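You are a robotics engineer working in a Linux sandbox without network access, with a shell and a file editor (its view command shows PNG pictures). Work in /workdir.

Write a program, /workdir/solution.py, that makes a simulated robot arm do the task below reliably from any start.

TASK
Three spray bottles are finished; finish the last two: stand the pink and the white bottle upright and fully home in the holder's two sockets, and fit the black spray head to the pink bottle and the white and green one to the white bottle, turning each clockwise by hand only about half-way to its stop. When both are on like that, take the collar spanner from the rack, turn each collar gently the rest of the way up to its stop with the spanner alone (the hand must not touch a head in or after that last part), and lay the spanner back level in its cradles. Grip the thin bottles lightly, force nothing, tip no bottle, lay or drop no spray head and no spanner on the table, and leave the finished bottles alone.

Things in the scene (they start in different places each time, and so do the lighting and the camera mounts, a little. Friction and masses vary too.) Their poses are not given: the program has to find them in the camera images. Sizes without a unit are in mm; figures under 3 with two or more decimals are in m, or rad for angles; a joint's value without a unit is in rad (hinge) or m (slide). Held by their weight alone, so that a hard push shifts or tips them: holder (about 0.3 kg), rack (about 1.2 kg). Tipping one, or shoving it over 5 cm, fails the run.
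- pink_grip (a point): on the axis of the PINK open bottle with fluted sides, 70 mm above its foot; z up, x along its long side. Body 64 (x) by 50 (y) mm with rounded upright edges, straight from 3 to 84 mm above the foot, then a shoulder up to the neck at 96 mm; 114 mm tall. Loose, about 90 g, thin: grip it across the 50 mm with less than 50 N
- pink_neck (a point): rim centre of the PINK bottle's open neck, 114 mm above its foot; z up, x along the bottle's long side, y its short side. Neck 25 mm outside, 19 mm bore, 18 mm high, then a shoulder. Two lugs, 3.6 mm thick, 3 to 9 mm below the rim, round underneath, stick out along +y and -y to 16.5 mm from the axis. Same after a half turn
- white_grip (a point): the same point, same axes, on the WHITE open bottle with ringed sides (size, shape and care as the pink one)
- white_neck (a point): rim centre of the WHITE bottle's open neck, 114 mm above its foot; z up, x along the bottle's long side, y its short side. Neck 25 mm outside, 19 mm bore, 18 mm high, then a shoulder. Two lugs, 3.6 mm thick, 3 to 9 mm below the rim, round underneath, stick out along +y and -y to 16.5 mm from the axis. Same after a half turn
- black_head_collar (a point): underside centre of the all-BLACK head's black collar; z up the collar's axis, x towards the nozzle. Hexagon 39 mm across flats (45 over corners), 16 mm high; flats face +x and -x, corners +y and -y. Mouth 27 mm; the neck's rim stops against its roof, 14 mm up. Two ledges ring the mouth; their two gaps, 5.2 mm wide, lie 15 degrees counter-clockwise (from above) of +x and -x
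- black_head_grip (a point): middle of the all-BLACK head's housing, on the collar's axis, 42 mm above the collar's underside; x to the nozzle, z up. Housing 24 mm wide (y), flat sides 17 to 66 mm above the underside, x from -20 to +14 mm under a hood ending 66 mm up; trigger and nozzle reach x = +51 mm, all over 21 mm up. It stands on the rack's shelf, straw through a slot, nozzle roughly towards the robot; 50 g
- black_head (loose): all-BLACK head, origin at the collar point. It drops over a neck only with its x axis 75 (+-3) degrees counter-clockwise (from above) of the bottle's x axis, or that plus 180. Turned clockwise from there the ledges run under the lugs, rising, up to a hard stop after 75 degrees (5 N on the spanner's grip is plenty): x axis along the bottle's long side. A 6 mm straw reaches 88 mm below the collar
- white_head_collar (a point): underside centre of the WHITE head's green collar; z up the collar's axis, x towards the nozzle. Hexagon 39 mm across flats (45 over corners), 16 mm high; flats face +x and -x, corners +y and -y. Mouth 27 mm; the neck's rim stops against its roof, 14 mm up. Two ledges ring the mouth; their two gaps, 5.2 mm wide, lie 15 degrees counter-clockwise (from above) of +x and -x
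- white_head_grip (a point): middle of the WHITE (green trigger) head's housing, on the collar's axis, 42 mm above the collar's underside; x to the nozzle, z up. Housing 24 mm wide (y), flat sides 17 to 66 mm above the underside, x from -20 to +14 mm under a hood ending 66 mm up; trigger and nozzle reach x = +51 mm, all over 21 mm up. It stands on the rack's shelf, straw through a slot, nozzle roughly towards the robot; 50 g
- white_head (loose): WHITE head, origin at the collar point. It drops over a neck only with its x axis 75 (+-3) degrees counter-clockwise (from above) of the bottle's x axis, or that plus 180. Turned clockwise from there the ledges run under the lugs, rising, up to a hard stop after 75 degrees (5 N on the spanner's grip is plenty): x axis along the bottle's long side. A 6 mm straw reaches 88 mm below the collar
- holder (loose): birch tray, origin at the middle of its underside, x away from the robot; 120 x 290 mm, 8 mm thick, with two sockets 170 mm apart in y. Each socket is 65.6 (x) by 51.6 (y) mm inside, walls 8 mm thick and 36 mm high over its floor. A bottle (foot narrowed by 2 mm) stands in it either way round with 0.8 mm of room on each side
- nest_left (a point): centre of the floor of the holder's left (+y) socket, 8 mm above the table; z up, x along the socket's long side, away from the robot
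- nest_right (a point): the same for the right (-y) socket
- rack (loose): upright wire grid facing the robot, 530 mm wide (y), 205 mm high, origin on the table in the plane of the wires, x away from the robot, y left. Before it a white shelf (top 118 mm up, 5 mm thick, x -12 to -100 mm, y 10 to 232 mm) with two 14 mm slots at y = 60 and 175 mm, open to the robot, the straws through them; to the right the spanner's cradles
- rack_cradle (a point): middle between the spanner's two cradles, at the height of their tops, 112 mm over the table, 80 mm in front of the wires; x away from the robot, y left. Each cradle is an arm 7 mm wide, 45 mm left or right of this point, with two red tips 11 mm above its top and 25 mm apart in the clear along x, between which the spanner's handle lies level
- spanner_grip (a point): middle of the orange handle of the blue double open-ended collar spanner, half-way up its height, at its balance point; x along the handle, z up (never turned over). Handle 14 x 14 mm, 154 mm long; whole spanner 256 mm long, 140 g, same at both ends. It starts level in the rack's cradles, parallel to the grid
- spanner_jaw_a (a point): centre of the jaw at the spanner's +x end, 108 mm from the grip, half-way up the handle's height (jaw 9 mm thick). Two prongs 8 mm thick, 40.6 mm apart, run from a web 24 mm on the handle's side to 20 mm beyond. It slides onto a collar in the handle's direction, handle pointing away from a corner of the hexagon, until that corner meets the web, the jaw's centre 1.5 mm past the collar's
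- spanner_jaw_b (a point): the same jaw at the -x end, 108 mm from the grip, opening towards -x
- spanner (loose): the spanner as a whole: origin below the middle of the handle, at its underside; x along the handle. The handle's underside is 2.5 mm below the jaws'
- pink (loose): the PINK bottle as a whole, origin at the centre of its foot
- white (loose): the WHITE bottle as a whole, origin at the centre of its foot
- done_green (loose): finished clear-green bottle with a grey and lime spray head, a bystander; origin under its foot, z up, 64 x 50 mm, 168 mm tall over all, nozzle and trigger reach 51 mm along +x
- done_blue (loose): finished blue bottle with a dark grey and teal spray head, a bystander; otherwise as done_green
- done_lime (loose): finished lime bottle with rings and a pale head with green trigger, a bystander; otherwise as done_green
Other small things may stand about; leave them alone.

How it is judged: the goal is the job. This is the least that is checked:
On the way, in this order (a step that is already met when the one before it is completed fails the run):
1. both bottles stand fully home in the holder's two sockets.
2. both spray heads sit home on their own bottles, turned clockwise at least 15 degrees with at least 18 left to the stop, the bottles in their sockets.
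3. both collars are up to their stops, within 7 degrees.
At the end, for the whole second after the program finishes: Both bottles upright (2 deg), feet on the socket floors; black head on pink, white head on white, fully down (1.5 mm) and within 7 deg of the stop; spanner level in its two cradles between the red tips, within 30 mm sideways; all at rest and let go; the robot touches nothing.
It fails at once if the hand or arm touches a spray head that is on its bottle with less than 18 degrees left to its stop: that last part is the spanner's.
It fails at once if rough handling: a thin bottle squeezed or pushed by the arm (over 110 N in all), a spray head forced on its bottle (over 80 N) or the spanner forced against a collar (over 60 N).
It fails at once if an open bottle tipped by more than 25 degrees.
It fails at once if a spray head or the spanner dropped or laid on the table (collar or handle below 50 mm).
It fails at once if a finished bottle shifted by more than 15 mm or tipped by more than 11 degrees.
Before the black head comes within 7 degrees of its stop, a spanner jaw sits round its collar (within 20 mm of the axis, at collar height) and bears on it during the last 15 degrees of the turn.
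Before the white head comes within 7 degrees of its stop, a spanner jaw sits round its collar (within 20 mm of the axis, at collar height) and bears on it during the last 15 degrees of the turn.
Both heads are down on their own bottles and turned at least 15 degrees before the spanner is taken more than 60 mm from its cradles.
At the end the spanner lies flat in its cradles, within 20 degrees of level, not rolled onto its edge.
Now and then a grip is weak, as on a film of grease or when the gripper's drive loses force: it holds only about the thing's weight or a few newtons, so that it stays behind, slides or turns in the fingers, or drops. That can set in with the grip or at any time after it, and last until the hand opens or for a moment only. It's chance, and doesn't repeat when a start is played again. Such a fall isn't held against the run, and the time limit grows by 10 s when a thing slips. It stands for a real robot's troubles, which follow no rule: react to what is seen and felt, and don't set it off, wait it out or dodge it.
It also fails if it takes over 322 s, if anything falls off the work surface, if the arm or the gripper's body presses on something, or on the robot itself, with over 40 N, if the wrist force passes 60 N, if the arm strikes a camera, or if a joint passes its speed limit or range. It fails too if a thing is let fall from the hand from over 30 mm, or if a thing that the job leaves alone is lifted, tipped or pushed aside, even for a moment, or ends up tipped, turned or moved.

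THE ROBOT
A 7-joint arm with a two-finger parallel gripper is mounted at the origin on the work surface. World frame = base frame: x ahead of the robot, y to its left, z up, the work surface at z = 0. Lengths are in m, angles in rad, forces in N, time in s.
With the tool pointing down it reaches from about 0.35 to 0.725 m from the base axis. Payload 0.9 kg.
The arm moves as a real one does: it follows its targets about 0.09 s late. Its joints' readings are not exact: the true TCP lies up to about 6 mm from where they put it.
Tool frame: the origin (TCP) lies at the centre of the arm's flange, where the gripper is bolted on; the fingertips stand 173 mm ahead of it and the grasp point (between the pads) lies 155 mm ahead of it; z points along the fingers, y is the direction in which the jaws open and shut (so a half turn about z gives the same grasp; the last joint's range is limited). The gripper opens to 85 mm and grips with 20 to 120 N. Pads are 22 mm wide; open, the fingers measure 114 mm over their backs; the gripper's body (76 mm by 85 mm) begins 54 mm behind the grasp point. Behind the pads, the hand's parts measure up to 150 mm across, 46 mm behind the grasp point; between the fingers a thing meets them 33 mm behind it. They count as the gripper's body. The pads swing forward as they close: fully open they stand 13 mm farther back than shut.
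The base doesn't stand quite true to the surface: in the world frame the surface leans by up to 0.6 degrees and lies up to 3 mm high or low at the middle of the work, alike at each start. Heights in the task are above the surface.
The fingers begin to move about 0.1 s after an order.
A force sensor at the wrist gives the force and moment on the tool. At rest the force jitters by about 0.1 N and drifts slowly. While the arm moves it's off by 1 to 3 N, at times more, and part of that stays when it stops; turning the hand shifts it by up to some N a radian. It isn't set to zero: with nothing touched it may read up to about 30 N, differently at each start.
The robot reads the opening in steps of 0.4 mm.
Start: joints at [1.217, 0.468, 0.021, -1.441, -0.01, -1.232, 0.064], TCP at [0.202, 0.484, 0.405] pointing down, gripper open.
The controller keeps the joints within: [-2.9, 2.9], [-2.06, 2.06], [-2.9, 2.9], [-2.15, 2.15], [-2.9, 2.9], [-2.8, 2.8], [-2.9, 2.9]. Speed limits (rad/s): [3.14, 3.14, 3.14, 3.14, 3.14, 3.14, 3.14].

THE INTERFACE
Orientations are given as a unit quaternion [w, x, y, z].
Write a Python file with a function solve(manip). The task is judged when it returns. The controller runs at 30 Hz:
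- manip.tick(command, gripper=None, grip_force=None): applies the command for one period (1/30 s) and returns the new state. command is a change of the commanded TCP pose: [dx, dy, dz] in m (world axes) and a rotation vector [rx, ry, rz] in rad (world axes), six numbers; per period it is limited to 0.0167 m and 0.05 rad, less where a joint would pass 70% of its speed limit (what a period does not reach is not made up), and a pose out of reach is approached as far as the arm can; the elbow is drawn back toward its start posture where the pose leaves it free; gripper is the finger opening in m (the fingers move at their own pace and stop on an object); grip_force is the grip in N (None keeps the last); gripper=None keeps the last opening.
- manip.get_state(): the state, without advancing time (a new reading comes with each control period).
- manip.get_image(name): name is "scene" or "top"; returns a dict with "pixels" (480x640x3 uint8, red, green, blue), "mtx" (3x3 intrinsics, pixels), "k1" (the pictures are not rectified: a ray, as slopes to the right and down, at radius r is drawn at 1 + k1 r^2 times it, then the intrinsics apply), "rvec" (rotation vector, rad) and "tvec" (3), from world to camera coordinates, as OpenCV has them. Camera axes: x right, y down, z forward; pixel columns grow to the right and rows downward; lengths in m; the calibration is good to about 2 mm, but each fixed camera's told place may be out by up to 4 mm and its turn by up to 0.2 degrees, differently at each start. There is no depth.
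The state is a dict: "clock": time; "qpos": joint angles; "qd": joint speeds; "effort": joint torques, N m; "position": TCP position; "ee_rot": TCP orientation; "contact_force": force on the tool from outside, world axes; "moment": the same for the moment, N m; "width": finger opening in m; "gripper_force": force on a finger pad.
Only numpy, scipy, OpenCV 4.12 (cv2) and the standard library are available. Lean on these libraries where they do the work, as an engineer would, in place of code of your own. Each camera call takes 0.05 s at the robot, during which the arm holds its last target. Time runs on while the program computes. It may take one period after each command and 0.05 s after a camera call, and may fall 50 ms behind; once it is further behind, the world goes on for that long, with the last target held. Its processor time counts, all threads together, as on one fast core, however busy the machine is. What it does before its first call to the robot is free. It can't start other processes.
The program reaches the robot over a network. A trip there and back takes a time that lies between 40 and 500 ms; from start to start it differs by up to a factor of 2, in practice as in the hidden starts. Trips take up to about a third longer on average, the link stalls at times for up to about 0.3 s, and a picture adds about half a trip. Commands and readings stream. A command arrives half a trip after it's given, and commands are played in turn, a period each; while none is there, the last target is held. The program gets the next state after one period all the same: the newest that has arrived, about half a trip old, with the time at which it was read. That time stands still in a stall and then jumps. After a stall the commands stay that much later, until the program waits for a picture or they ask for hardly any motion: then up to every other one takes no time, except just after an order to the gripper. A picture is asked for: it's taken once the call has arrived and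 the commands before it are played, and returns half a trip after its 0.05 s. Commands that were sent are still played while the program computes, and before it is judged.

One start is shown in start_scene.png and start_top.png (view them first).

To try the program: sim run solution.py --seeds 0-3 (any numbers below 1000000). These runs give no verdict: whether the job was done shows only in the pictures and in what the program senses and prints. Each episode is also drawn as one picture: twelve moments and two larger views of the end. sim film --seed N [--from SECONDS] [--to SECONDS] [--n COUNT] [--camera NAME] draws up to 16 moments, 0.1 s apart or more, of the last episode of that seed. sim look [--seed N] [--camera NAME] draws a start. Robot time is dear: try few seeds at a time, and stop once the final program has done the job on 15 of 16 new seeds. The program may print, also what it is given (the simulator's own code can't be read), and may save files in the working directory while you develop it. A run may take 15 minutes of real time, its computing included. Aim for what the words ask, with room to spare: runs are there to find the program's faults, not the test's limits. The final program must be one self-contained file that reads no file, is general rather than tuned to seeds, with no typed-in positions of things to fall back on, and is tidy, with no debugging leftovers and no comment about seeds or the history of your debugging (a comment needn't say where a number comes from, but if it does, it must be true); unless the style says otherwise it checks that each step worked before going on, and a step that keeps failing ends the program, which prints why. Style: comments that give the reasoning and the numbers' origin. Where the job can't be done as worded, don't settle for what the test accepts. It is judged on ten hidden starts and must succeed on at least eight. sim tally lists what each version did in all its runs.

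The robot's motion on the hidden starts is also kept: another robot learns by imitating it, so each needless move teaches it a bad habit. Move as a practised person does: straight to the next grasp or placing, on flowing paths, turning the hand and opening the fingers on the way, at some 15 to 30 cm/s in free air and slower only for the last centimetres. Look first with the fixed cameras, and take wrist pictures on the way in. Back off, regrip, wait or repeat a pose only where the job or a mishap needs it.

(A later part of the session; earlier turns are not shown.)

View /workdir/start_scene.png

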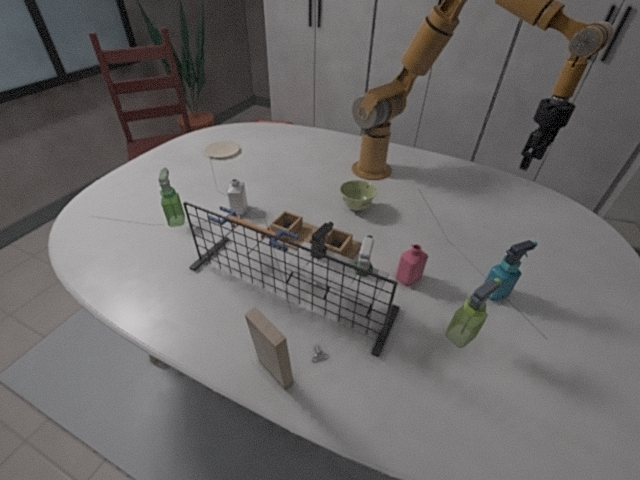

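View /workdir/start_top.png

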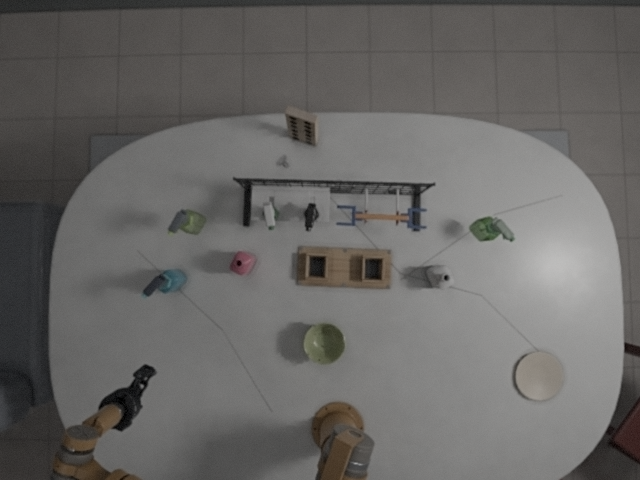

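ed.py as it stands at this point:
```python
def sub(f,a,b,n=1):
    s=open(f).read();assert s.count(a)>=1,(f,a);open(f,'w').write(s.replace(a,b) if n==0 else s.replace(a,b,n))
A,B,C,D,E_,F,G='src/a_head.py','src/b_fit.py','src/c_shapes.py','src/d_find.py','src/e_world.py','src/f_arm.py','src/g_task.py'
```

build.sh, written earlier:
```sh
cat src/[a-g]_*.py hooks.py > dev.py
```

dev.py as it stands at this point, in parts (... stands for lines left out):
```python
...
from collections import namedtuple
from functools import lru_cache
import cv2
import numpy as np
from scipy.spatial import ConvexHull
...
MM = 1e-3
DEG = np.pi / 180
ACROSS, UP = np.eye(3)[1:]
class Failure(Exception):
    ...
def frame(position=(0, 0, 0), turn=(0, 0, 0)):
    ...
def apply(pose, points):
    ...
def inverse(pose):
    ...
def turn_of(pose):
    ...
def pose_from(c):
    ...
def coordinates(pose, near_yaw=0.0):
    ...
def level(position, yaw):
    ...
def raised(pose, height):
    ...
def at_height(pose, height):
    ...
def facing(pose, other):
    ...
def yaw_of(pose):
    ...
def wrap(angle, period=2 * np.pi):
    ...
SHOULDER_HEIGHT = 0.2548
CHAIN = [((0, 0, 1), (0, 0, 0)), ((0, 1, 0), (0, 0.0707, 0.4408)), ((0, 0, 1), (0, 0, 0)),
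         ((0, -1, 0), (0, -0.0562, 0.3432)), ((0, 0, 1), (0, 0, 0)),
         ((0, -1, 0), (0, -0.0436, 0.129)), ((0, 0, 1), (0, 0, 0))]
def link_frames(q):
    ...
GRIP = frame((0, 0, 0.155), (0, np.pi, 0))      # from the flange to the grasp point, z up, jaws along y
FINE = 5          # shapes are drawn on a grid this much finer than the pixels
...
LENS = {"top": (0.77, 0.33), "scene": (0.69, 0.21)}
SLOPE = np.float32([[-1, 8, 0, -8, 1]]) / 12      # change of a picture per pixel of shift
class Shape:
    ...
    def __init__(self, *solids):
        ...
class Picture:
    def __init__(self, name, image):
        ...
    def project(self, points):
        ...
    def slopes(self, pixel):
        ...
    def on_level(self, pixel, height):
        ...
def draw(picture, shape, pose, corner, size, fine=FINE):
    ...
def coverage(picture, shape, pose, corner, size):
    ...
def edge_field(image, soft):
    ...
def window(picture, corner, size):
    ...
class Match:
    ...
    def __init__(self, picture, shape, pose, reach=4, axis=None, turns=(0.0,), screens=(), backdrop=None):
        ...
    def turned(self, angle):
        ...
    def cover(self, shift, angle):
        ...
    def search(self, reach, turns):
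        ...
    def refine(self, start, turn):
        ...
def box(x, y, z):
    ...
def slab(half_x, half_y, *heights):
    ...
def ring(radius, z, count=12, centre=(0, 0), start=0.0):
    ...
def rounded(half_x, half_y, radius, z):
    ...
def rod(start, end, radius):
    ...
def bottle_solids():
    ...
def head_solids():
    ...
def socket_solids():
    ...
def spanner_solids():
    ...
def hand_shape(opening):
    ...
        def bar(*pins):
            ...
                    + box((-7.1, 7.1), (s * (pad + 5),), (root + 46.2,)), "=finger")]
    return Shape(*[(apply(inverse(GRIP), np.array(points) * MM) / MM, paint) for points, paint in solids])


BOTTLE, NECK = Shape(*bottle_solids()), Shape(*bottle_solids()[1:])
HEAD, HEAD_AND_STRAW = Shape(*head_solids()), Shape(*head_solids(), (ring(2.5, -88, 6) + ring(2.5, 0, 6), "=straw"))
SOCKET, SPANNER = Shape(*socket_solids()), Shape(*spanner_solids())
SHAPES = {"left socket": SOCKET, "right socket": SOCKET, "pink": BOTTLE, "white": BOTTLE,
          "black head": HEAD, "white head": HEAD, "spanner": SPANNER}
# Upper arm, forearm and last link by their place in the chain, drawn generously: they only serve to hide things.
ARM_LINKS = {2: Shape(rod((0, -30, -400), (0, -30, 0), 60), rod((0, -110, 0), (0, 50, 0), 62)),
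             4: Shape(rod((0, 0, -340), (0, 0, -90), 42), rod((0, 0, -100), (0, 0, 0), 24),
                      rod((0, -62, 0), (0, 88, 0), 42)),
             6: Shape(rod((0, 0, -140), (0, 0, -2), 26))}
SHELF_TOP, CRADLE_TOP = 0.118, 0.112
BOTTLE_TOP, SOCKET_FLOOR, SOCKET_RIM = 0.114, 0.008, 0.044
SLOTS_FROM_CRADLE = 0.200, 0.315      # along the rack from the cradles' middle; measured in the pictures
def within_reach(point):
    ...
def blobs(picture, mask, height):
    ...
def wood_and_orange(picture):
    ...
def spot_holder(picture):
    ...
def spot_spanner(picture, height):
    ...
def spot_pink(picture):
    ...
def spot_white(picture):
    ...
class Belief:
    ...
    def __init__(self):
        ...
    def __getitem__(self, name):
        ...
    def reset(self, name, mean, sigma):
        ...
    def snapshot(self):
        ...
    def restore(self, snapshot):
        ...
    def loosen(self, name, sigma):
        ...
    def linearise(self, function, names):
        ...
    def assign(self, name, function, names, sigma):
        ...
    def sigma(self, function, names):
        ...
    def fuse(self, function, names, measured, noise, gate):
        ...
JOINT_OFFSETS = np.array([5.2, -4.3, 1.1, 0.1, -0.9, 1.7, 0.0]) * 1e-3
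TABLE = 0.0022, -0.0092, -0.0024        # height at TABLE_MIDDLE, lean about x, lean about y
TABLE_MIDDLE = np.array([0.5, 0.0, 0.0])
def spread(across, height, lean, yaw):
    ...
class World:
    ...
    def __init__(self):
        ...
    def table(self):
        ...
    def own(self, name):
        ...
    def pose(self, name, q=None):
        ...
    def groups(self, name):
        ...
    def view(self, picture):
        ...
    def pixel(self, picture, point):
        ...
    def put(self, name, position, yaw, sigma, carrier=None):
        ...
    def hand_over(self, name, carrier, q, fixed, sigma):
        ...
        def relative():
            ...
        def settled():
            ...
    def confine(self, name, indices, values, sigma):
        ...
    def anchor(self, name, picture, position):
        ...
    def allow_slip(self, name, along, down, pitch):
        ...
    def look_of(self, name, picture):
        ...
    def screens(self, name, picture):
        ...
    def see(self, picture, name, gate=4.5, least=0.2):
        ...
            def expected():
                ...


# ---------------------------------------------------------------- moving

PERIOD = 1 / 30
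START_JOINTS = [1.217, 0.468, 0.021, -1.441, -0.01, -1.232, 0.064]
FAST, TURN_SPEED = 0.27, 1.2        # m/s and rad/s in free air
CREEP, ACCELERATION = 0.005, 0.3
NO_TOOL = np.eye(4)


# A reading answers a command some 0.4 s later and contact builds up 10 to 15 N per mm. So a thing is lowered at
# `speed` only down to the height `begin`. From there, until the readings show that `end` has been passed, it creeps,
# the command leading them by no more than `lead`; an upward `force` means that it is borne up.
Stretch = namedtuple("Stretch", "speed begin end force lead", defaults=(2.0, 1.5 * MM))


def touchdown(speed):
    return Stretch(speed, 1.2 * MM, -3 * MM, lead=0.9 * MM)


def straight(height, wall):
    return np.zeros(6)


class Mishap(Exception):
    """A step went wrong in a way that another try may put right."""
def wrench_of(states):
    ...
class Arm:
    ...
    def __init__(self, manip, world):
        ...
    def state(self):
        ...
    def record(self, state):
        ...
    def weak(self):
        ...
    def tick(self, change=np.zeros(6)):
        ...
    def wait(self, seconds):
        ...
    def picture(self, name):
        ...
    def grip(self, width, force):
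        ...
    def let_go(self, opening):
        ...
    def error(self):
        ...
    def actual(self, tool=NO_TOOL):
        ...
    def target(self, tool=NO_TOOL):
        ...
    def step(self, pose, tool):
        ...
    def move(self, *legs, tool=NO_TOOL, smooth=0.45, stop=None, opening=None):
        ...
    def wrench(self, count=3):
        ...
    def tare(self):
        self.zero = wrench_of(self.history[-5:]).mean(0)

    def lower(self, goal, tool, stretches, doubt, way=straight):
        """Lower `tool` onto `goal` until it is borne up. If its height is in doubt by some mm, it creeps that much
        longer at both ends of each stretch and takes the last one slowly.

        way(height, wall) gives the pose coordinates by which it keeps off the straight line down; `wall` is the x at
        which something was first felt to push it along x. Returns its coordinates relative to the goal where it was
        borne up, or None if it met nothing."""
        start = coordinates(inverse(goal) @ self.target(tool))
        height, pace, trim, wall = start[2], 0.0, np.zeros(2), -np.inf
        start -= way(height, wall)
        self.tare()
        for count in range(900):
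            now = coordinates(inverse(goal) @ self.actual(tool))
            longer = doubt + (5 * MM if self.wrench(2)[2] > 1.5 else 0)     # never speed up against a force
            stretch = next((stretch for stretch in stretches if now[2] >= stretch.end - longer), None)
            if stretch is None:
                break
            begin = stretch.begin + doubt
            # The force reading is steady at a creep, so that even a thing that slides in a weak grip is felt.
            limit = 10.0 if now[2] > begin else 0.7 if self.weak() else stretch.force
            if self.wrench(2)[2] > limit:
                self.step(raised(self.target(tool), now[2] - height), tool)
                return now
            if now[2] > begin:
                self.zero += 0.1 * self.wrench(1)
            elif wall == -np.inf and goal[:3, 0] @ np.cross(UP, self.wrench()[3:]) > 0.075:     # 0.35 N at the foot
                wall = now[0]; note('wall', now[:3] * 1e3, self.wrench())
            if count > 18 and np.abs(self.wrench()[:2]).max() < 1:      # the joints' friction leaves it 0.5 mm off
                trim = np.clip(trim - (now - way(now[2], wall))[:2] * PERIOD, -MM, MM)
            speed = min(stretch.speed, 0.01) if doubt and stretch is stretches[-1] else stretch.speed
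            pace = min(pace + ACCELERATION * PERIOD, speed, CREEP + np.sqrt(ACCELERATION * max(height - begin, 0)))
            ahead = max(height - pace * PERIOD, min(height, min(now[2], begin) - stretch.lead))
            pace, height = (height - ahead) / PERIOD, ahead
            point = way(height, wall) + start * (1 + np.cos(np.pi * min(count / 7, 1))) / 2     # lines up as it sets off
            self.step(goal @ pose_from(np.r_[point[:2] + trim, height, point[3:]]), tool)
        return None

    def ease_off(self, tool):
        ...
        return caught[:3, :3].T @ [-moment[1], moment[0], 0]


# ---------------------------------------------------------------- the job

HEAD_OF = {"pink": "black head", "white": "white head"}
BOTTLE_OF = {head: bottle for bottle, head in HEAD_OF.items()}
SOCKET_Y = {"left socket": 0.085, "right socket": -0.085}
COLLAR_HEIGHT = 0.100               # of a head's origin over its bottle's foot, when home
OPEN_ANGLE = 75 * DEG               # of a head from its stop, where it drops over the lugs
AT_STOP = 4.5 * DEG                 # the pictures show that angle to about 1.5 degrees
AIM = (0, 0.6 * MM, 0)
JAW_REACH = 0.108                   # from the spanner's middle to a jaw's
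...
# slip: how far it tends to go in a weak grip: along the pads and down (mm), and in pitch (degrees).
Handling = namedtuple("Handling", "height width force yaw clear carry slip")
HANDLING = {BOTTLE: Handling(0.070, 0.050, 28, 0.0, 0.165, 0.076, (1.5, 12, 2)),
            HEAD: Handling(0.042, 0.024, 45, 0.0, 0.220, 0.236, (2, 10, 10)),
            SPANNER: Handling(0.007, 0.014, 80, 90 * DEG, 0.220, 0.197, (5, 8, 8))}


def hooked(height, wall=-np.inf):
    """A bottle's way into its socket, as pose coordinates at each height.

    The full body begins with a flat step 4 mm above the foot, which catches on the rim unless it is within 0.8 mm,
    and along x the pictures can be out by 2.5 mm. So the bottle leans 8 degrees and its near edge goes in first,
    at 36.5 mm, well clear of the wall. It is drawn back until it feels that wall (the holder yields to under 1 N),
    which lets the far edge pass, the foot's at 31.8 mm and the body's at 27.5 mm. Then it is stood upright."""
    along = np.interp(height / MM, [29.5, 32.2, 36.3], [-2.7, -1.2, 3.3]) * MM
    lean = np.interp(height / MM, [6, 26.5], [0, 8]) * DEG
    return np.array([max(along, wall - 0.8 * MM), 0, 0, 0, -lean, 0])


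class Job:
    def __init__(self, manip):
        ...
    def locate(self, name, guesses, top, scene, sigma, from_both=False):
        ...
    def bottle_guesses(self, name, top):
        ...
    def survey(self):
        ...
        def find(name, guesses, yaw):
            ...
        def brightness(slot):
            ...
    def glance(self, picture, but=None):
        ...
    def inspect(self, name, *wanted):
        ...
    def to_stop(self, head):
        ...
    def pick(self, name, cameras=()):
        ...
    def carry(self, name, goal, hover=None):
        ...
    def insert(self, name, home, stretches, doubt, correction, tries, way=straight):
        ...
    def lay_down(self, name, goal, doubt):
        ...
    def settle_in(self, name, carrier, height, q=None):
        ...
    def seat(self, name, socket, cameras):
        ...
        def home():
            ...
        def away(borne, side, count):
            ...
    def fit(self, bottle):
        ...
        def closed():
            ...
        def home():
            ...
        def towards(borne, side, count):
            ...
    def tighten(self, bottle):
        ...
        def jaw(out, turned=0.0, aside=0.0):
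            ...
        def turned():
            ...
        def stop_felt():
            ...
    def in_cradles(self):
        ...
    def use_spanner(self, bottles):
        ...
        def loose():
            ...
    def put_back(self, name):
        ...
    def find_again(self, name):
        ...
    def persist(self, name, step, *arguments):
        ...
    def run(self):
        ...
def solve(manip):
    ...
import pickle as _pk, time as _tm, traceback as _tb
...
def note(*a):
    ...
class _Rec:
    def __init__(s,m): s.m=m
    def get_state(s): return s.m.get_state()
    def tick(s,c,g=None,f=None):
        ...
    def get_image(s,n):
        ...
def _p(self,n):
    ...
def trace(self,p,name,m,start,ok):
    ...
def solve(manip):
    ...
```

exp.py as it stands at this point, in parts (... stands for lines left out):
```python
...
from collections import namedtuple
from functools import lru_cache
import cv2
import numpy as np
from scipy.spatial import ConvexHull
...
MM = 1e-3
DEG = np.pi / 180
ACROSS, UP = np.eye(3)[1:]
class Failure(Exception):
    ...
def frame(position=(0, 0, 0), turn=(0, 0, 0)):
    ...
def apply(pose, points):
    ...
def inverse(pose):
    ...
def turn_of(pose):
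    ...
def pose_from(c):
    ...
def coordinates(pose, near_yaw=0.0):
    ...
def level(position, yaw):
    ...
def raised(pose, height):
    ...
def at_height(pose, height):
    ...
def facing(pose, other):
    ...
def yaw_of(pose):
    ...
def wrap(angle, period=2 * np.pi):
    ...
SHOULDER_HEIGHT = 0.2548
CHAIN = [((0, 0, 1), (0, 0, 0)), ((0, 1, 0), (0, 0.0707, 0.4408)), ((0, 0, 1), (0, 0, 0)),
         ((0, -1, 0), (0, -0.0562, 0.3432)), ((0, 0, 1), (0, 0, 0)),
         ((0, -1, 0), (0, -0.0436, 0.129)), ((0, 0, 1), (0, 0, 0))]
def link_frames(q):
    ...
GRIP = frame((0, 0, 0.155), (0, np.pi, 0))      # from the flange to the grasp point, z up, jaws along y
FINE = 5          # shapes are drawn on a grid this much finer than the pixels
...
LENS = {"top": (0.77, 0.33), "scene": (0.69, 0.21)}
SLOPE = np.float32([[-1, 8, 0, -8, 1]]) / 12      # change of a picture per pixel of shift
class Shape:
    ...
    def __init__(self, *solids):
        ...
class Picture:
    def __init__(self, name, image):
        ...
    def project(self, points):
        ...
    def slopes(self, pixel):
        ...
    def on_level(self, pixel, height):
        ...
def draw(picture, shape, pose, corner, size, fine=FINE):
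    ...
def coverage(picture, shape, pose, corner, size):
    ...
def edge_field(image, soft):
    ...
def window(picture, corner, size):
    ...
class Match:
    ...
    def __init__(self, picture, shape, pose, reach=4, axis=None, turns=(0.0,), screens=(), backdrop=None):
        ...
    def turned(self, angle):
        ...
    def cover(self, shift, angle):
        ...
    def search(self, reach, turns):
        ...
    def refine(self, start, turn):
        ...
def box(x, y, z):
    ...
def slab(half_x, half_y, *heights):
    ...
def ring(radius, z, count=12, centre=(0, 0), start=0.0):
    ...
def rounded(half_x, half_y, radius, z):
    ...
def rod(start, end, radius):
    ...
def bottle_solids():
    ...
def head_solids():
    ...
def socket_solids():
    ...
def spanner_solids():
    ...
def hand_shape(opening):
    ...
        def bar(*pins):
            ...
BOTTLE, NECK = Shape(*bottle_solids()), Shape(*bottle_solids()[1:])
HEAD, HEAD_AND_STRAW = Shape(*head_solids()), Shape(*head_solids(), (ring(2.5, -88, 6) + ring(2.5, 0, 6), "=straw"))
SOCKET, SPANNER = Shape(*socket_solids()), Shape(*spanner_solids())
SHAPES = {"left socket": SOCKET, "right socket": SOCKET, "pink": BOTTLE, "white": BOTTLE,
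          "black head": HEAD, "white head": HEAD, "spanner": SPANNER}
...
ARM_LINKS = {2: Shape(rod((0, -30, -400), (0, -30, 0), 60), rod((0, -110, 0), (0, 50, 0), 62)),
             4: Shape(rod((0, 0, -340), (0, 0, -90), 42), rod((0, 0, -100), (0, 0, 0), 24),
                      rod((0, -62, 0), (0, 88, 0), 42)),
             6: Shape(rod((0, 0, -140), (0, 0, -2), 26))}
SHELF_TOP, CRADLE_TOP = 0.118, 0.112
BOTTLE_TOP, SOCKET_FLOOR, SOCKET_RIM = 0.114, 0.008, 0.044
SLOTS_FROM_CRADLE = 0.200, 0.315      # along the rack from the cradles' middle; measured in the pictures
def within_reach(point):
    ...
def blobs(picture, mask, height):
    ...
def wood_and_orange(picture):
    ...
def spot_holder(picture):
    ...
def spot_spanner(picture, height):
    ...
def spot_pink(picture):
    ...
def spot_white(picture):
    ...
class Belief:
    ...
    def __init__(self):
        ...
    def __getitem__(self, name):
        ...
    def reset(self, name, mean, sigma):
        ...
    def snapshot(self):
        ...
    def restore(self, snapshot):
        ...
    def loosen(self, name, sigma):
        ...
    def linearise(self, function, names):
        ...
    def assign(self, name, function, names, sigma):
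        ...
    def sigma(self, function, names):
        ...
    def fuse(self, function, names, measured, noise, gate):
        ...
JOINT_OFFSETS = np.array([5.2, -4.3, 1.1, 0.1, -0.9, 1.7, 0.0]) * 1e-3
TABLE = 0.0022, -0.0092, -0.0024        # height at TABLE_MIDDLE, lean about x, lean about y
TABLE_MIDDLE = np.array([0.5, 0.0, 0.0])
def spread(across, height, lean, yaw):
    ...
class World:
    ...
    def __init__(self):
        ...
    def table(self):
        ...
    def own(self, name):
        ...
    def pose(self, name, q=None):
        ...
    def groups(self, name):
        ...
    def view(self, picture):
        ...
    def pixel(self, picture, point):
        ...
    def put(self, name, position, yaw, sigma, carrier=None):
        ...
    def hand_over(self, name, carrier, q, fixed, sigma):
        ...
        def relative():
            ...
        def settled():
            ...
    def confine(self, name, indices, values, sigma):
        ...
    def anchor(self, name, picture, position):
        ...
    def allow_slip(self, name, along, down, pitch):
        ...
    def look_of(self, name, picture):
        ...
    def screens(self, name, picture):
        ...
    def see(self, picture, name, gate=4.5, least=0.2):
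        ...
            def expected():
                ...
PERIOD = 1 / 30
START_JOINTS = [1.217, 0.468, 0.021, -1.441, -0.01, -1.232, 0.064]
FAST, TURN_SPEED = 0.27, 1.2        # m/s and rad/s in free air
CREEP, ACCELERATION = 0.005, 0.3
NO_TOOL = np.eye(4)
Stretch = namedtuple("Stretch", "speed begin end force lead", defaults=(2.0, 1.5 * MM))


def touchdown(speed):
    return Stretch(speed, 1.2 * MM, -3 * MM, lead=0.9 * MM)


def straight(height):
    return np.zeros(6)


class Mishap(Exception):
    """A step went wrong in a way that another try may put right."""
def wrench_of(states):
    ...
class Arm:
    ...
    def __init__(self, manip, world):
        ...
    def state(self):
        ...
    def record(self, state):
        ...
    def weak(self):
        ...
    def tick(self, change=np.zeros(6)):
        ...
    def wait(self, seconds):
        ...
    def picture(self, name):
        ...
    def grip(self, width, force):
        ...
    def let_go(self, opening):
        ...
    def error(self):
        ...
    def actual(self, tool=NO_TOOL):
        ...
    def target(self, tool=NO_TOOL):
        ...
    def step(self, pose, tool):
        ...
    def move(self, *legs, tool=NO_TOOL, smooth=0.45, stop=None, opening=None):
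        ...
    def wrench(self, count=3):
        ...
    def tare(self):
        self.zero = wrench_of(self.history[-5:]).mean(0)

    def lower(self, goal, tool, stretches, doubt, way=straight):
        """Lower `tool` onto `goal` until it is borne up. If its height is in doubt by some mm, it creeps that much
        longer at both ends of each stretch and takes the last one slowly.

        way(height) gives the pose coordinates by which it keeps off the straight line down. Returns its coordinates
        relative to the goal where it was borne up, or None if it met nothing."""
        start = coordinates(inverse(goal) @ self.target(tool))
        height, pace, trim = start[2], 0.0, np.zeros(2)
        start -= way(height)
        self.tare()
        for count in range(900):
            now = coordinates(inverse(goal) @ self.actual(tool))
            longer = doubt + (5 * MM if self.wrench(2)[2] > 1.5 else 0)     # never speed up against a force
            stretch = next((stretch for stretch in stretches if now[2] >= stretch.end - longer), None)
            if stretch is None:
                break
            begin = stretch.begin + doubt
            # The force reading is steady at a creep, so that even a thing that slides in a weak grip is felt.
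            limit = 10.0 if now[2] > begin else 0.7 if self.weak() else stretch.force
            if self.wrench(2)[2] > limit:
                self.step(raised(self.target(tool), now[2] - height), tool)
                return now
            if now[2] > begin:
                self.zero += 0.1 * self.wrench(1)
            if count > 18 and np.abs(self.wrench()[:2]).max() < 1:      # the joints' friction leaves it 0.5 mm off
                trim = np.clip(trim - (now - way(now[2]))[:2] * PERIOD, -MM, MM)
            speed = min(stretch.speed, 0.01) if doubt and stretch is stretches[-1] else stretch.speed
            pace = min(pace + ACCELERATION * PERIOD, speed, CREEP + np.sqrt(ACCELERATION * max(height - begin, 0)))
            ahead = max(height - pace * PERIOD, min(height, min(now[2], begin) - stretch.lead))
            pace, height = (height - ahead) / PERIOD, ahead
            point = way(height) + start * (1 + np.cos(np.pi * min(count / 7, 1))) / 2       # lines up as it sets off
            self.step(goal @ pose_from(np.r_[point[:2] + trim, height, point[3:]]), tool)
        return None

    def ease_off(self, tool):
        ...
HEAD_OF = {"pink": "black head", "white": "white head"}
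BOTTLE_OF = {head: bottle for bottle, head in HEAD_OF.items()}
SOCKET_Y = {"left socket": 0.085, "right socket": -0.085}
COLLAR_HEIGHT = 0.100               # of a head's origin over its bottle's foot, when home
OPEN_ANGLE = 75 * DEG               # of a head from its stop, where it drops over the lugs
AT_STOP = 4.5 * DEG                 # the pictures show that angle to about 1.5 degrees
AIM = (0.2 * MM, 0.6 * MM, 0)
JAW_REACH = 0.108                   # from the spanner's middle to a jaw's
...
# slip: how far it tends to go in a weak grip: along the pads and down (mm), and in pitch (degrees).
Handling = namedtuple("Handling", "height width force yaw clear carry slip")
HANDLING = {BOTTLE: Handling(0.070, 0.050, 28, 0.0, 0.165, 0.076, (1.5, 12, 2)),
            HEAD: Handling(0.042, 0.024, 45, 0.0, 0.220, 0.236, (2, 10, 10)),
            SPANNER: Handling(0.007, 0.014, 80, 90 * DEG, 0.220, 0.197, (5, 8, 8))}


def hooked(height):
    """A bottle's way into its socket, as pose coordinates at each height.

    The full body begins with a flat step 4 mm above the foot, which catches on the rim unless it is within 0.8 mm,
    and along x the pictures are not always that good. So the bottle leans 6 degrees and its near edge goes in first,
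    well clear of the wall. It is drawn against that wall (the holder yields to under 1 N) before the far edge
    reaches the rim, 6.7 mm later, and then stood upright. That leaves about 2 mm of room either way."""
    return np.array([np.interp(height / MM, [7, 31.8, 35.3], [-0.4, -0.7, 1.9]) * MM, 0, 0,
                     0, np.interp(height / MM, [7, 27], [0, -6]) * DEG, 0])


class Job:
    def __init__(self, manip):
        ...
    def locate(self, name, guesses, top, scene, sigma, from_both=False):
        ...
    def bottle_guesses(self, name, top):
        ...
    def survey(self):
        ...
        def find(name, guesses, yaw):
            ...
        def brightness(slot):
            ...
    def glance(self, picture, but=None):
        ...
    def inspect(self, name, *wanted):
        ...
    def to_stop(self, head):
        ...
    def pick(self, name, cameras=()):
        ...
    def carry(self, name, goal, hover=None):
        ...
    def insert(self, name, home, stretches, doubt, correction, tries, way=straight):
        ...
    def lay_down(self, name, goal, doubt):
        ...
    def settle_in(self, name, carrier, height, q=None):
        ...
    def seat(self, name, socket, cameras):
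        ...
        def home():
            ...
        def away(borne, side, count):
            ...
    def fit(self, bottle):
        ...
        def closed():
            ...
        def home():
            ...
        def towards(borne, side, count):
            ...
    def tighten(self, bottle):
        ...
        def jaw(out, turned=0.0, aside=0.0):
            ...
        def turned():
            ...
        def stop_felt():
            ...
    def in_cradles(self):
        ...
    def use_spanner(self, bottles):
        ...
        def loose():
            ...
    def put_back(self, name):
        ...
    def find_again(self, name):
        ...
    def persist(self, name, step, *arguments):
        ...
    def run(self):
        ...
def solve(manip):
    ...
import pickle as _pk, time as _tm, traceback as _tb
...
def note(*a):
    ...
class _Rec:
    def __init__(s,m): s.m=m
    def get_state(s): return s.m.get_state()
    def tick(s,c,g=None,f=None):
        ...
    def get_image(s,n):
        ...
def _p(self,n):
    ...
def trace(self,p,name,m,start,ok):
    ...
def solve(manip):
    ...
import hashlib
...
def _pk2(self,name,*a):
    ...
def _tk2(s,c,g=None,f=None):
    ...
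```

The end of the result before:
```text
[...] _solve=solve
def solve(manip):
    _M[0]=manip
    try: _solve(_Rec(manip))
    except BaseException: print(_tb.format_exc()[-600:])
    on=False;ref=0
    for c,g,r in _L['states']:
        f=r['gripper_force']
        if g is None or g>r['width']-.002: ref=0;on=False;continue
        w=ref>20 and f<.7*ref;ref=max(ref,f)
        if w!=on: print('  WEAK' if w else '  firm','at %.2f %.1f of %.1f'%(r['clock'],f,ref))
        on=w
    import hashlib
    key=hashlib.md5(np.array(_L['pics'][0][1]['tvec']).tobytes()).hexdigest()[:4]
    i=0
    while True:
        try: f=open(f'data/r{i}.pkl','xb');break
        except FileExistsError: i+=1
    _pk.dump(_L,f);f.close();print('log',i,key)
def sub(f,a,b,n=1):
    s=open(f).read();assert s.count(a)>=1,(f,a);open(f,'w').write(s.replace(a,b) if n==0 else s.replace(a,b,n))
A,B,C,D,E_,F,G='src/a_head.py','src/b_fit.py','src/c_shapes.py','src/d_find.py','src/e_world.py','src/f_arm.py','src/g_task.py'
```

```bash
cd /workdir && export OMP_NUM_THREADS=1 && cp -r src src_v5 && python3 - <<'E'
from ed import *
sub(G,'''def hooked(height, wall=-np.inf):''','''def hooked(height):''')
sub(G,'''    at 36.5 mm, well clear of the wall. It is drawn back until it feels that wall (the holder yields to under 1 N),
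    which lets the far edge pass, the foot's at 31.8 mm and the body's at 27.5 mm. Then it is stood upright."""
    along = np.interp(height / MM, [29.5, 32.2, 36.3], [-2.7, -1.2, 3.3]) * MM''','''    at 36.5 mm, well clear of the wall. It is drawn back against that wall (the holder yields to under 1 N), which
    lets the far edge pass, the foot's at 31.8 mm and the body's at 27.5 mm. Then it is stood upright."""
    along = np.interp(height / MM, [27.0, 32.0, 36.0], [-1.7, -1.0, 2.8]) * MM''')
sub(G,"[max(along, wall - 0.8 * MM), 0,","[along, 0,")
sub(F,"def straight(height, wall):","def straight(height):")
sub(F,'''        way(height, wall) gives the pose coordinates by which it keeps off the straight line down; `wall` is the x at
        which something was first felt to push it along x. Returns its coordinates relative to the goal where it was
        borne up, or None if it met nothing."""''','''        way(height) gives the pose coordinates by which it keeps off the straight line down. Returns its coordinates
        relative to the goal where it was borne up, or None if it met nothing."""''')
sub(F,'''height, pace, trim, wall = start[2], 0.0, np.zeros(2), -np.inf
        start -= way(height, wall)''','''height, pace, trim = start[2], 0.0, np.zeros(2)
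        start -= way(height)''')
sub(F,'''            elif wall == -np.inf and goal[:3, 0] @ np.cross(UP, self.wrench()[3:]) > 0.075:     # 0.35 N at the foot
                wall = now[0]; note('wall', now[:3] * 1e3, self.wrench())
''','')
sub(F,"way(now[2], wall)","way(now[2])")
sub(F,"way(height, wall) + start","way(height) + start")
sub(F,'''            ahead = max(height - pace * PERIOD, min(height, min(now[2], begin) - stretch.lead))
''','''            ahead = np.clip(min(now[2], begin) - stretch.lead, height - pace * PERIOD, height - CRAWL * PERIOD)
''')
sub(F,"CREEP, ACCELERATION = 0.005, 0.3\n","CREEP, ACCELERATION = 0.005, 0.3\nCRAWL = 0.0006                      # the least speed of a command that waits for the arm, lest the joints stick\n")
E
cat > only_bottles.py <<'E'

def _run(self):
    self.survey()
    left, right = sorted(HEAD_OF, key=lambda name: -self.origin[name][1, 3])
    self.persist(left, self.seat, left, "left socket", ("top", "scene"))
    self.persist(right, self.seat, right, "right socket", ("top",))
Job.run=_run
E
sh build.sh; cat dev.py only_bottles.py > exp.py; cat trk.py; for s in 23 12 24 26; do sim run exp.py --seeds $s 2>&1 | grep -v gripped; done
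```

```text
import pickle,sys,numpy as np
exec(open('src/a_head.py').read())
from plot import plot
L=pickle.load(open(f'data/r{sys.argv[1]}.pkl','rb'));t0,t1,dz=map(float,sys.argv[2:5])
cmd=link_frames([1.217, 0.468, 0.021, -1.441, -0.01, -1.232, 0.064])[-1];T=[];C=[];A=[];Q=[];F=[];M=[]
for c,g,s in L['states']:
    cmd=cmd.copy();cmd[:3,3]+=c[:3];cmd[:3,:3]=frame(turn=c[3:])[:3,:3]@cmd[:3,:3]
    if t0<s['clock']<t1:
        T.append(s['clock']);C.append(apply(cmd@GRIP,[0,0,-dz]));A.append(apply(link_frames(s['qpos'])[-1]@GRIP,[0,0,-dz]));Q.append(s['qd']);F.append(s['contact_force']);M.append(s['moment'])
T,C,A,Q,F,M=map(np.array,(T,C,A,Q,F,M));r=np.median(C,0)
plot('pics/p.png',T,[('x',(np.c_[C[:,0],A[:,0]]-r[0]).clip(-.005,.005)*1e3),('y',(np.c_[C[:,1],A[:,1]]-r[1]).clip(-.003,.003)*1e3),('z',(np.c_[C[:,2],A[:,2]]-r[2]).clip(-.012,.012)*1e3),('qd',Q[:,[1,3,5]].clip(-.1,.1)),('F',F-F[5]),('M',M-M[5])],H=200)
seed 23: ran (60.78 s, 2.02 s of it while the program computed)
  peaks (forces smoothed over 0.04 s; joint_speed as a share of its limit): {'wrist_N': 17.37, 'joint_speed': 0.26}
  printed:
    12.1 lowered pink [  -1.43    0.54   26.49    1.26 -139.15   -0.52] [-3.25  1.46 10.8   0.14  0.03 -0.11]  False
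    12.8 caught [ 34.12 -12.57  -4.76] 15.11
    19.3 lowered pink [-1.48  0.26  0.19  0.91 -0.7  -0.58] [ 1.03  0.75  3.27  0.12 -0.11 -0.  ]  False
    19.3 in left socket [-4.43  1.42  0.    0.    0.   -0.58]
    28.4 lowered white [   2.89   -0.13   35.07   -0.28 -143.4    -0.66] [ 0.78  0.3   9.25  0.34 -0.21 -0.01]  False
    29.1 caught [-24.91  28.92   3.62] 10.28
    32.7 lowered white [  -2.03   -0.4    26.52   -0.48 -138.74   -0.5 ] [-3.19  0.59  9.62  0.17  0.14  0.2 ]  False
    33.4 caught [30.82  9.24 -4.29] 12.89
    38.8 lowered white [   3.19    0.13   35.94    0.21 -142.35   -0.52] [-0.14  1.58  9.13  0.29 -0.02  0.01]  False
    39.5 caught [-26.56 -10.46   3.78] 14.98
    43.5 lowered white [  -2.33   -0.17   26.1    -0.47 -137.64   -0.21] [-3.66 -0.01 11.49 -0.03  0.16  0.15]  False
    44.1 caught [29.73  4.41 -4.1 ] 15.57
    50.8 lowered white [  -0.99   -0.54   30.01   -0.56 -140.71   -0.73] [-3.18  0.77  9.6   0.07  0.09  0.02]  False
    51.5 caught [31.2  -1.69 -4.42] 13.42
    58.5 lowered white [-1.58 -0.03  0.23 -0.1  -0.55 -0.47] [ 1.18  0.26  2.64  0.02 -0.23 -0.03]  False
    58.5 in right socket [-2.65 -0.43  0.    0.    0.   -0.47]
    done
    log 53 4e17
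seed 23 drawn, picture: /workdir/pics/film_108_23.png
1 run
seed 12: ran (30.33 s, 1.39 s of it while the program computed)
  peaks (forces smoothed over 0.04 s; joint_speed as a share of its limit): {'wrist_N': 27.43, 'joint_speed': 0.37}
  printed:
    15.3 lowered white [-0.21  0.99  0.39  0.95 -0.83 -0.42] [ 0.24 -1.04  2.97 -0.27 -0.11  0.03]  False
    15.3 in left socket [-0.21  1.59  0.    0.    0.   -0.42]
    27.9 lowered pink [ 0.15  0.23  0.63  0.03 -0.64  0.08] [-1.44  0.89  4.35  0.14  0.22  0.08]  False
    27.9 in right socket [0.15 0.83 0.   0.   0.   0.08]
    done
    log 54 ccad
seed 12 drawn, picture: /workdir/pics/film_109_12.png
1 run
seed 24: ran (31.62 s, 1.41 s of it while the program computed)
  peaks (forces smoothed over 0.04 s; joint_speed as a share of its limit): {'wrist_N': 21.87, 'joint_speed': 0.3}
  printed:
    6.0 REGRIP 0.04998 15.97
    16.4 lowered white [-0.56  0.41  0.22  0.02  0.06 -0.66] [-1.3  -0.16  3.72  0.05  0.22 -0.03]  False
    16.4 in left socket [-0.56  1.01  0.    0.    0.   -0.66]
    29.3 lowered pink [-0.56  0.79 -0.09  0.24 -0.8  -0.08] [ 1.02  1.11  3.9   0.33 -0.16 -0.02]  False
    29.3 in right socket [-0.56  1.39  0.    0.    0.   -0.08]
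    done
    log 55 bbda
seed 24 drawn, picture: /workdir/pics/film_110_24.png
1 run
seed 26: ran (29.62 s, 1.4 s of it while the program computed)
  peaks (forces smoothed over 0.04 s; joint_speed as a share of its limit): {'wrist_N': 24.78, 'joint_speed': 0.27}
  printed:
    14.3 lowered pink [-0.13  0.32  0.33  0.1  -0.8   0.28] [ 0.06  0.79  3.93  0.07  0.   -0.02]  False
    14.3 in left socket [-0.13  0.92  0.    0.    0.    0.28]
    27.3 lowered white [-0.02  0.21  0.17 -0.82 -1.32  0.72] [ 0.32 -0.67  2.52 -0.11 -0.07  0.03]  False
    27.3 in right socket [-0.02  0.81  0.    0.    0.    0.72]
    done
    log 56 2ae5
seed 26 drawn, picture: /workdir/pics/film_111_26.png
1 run
```

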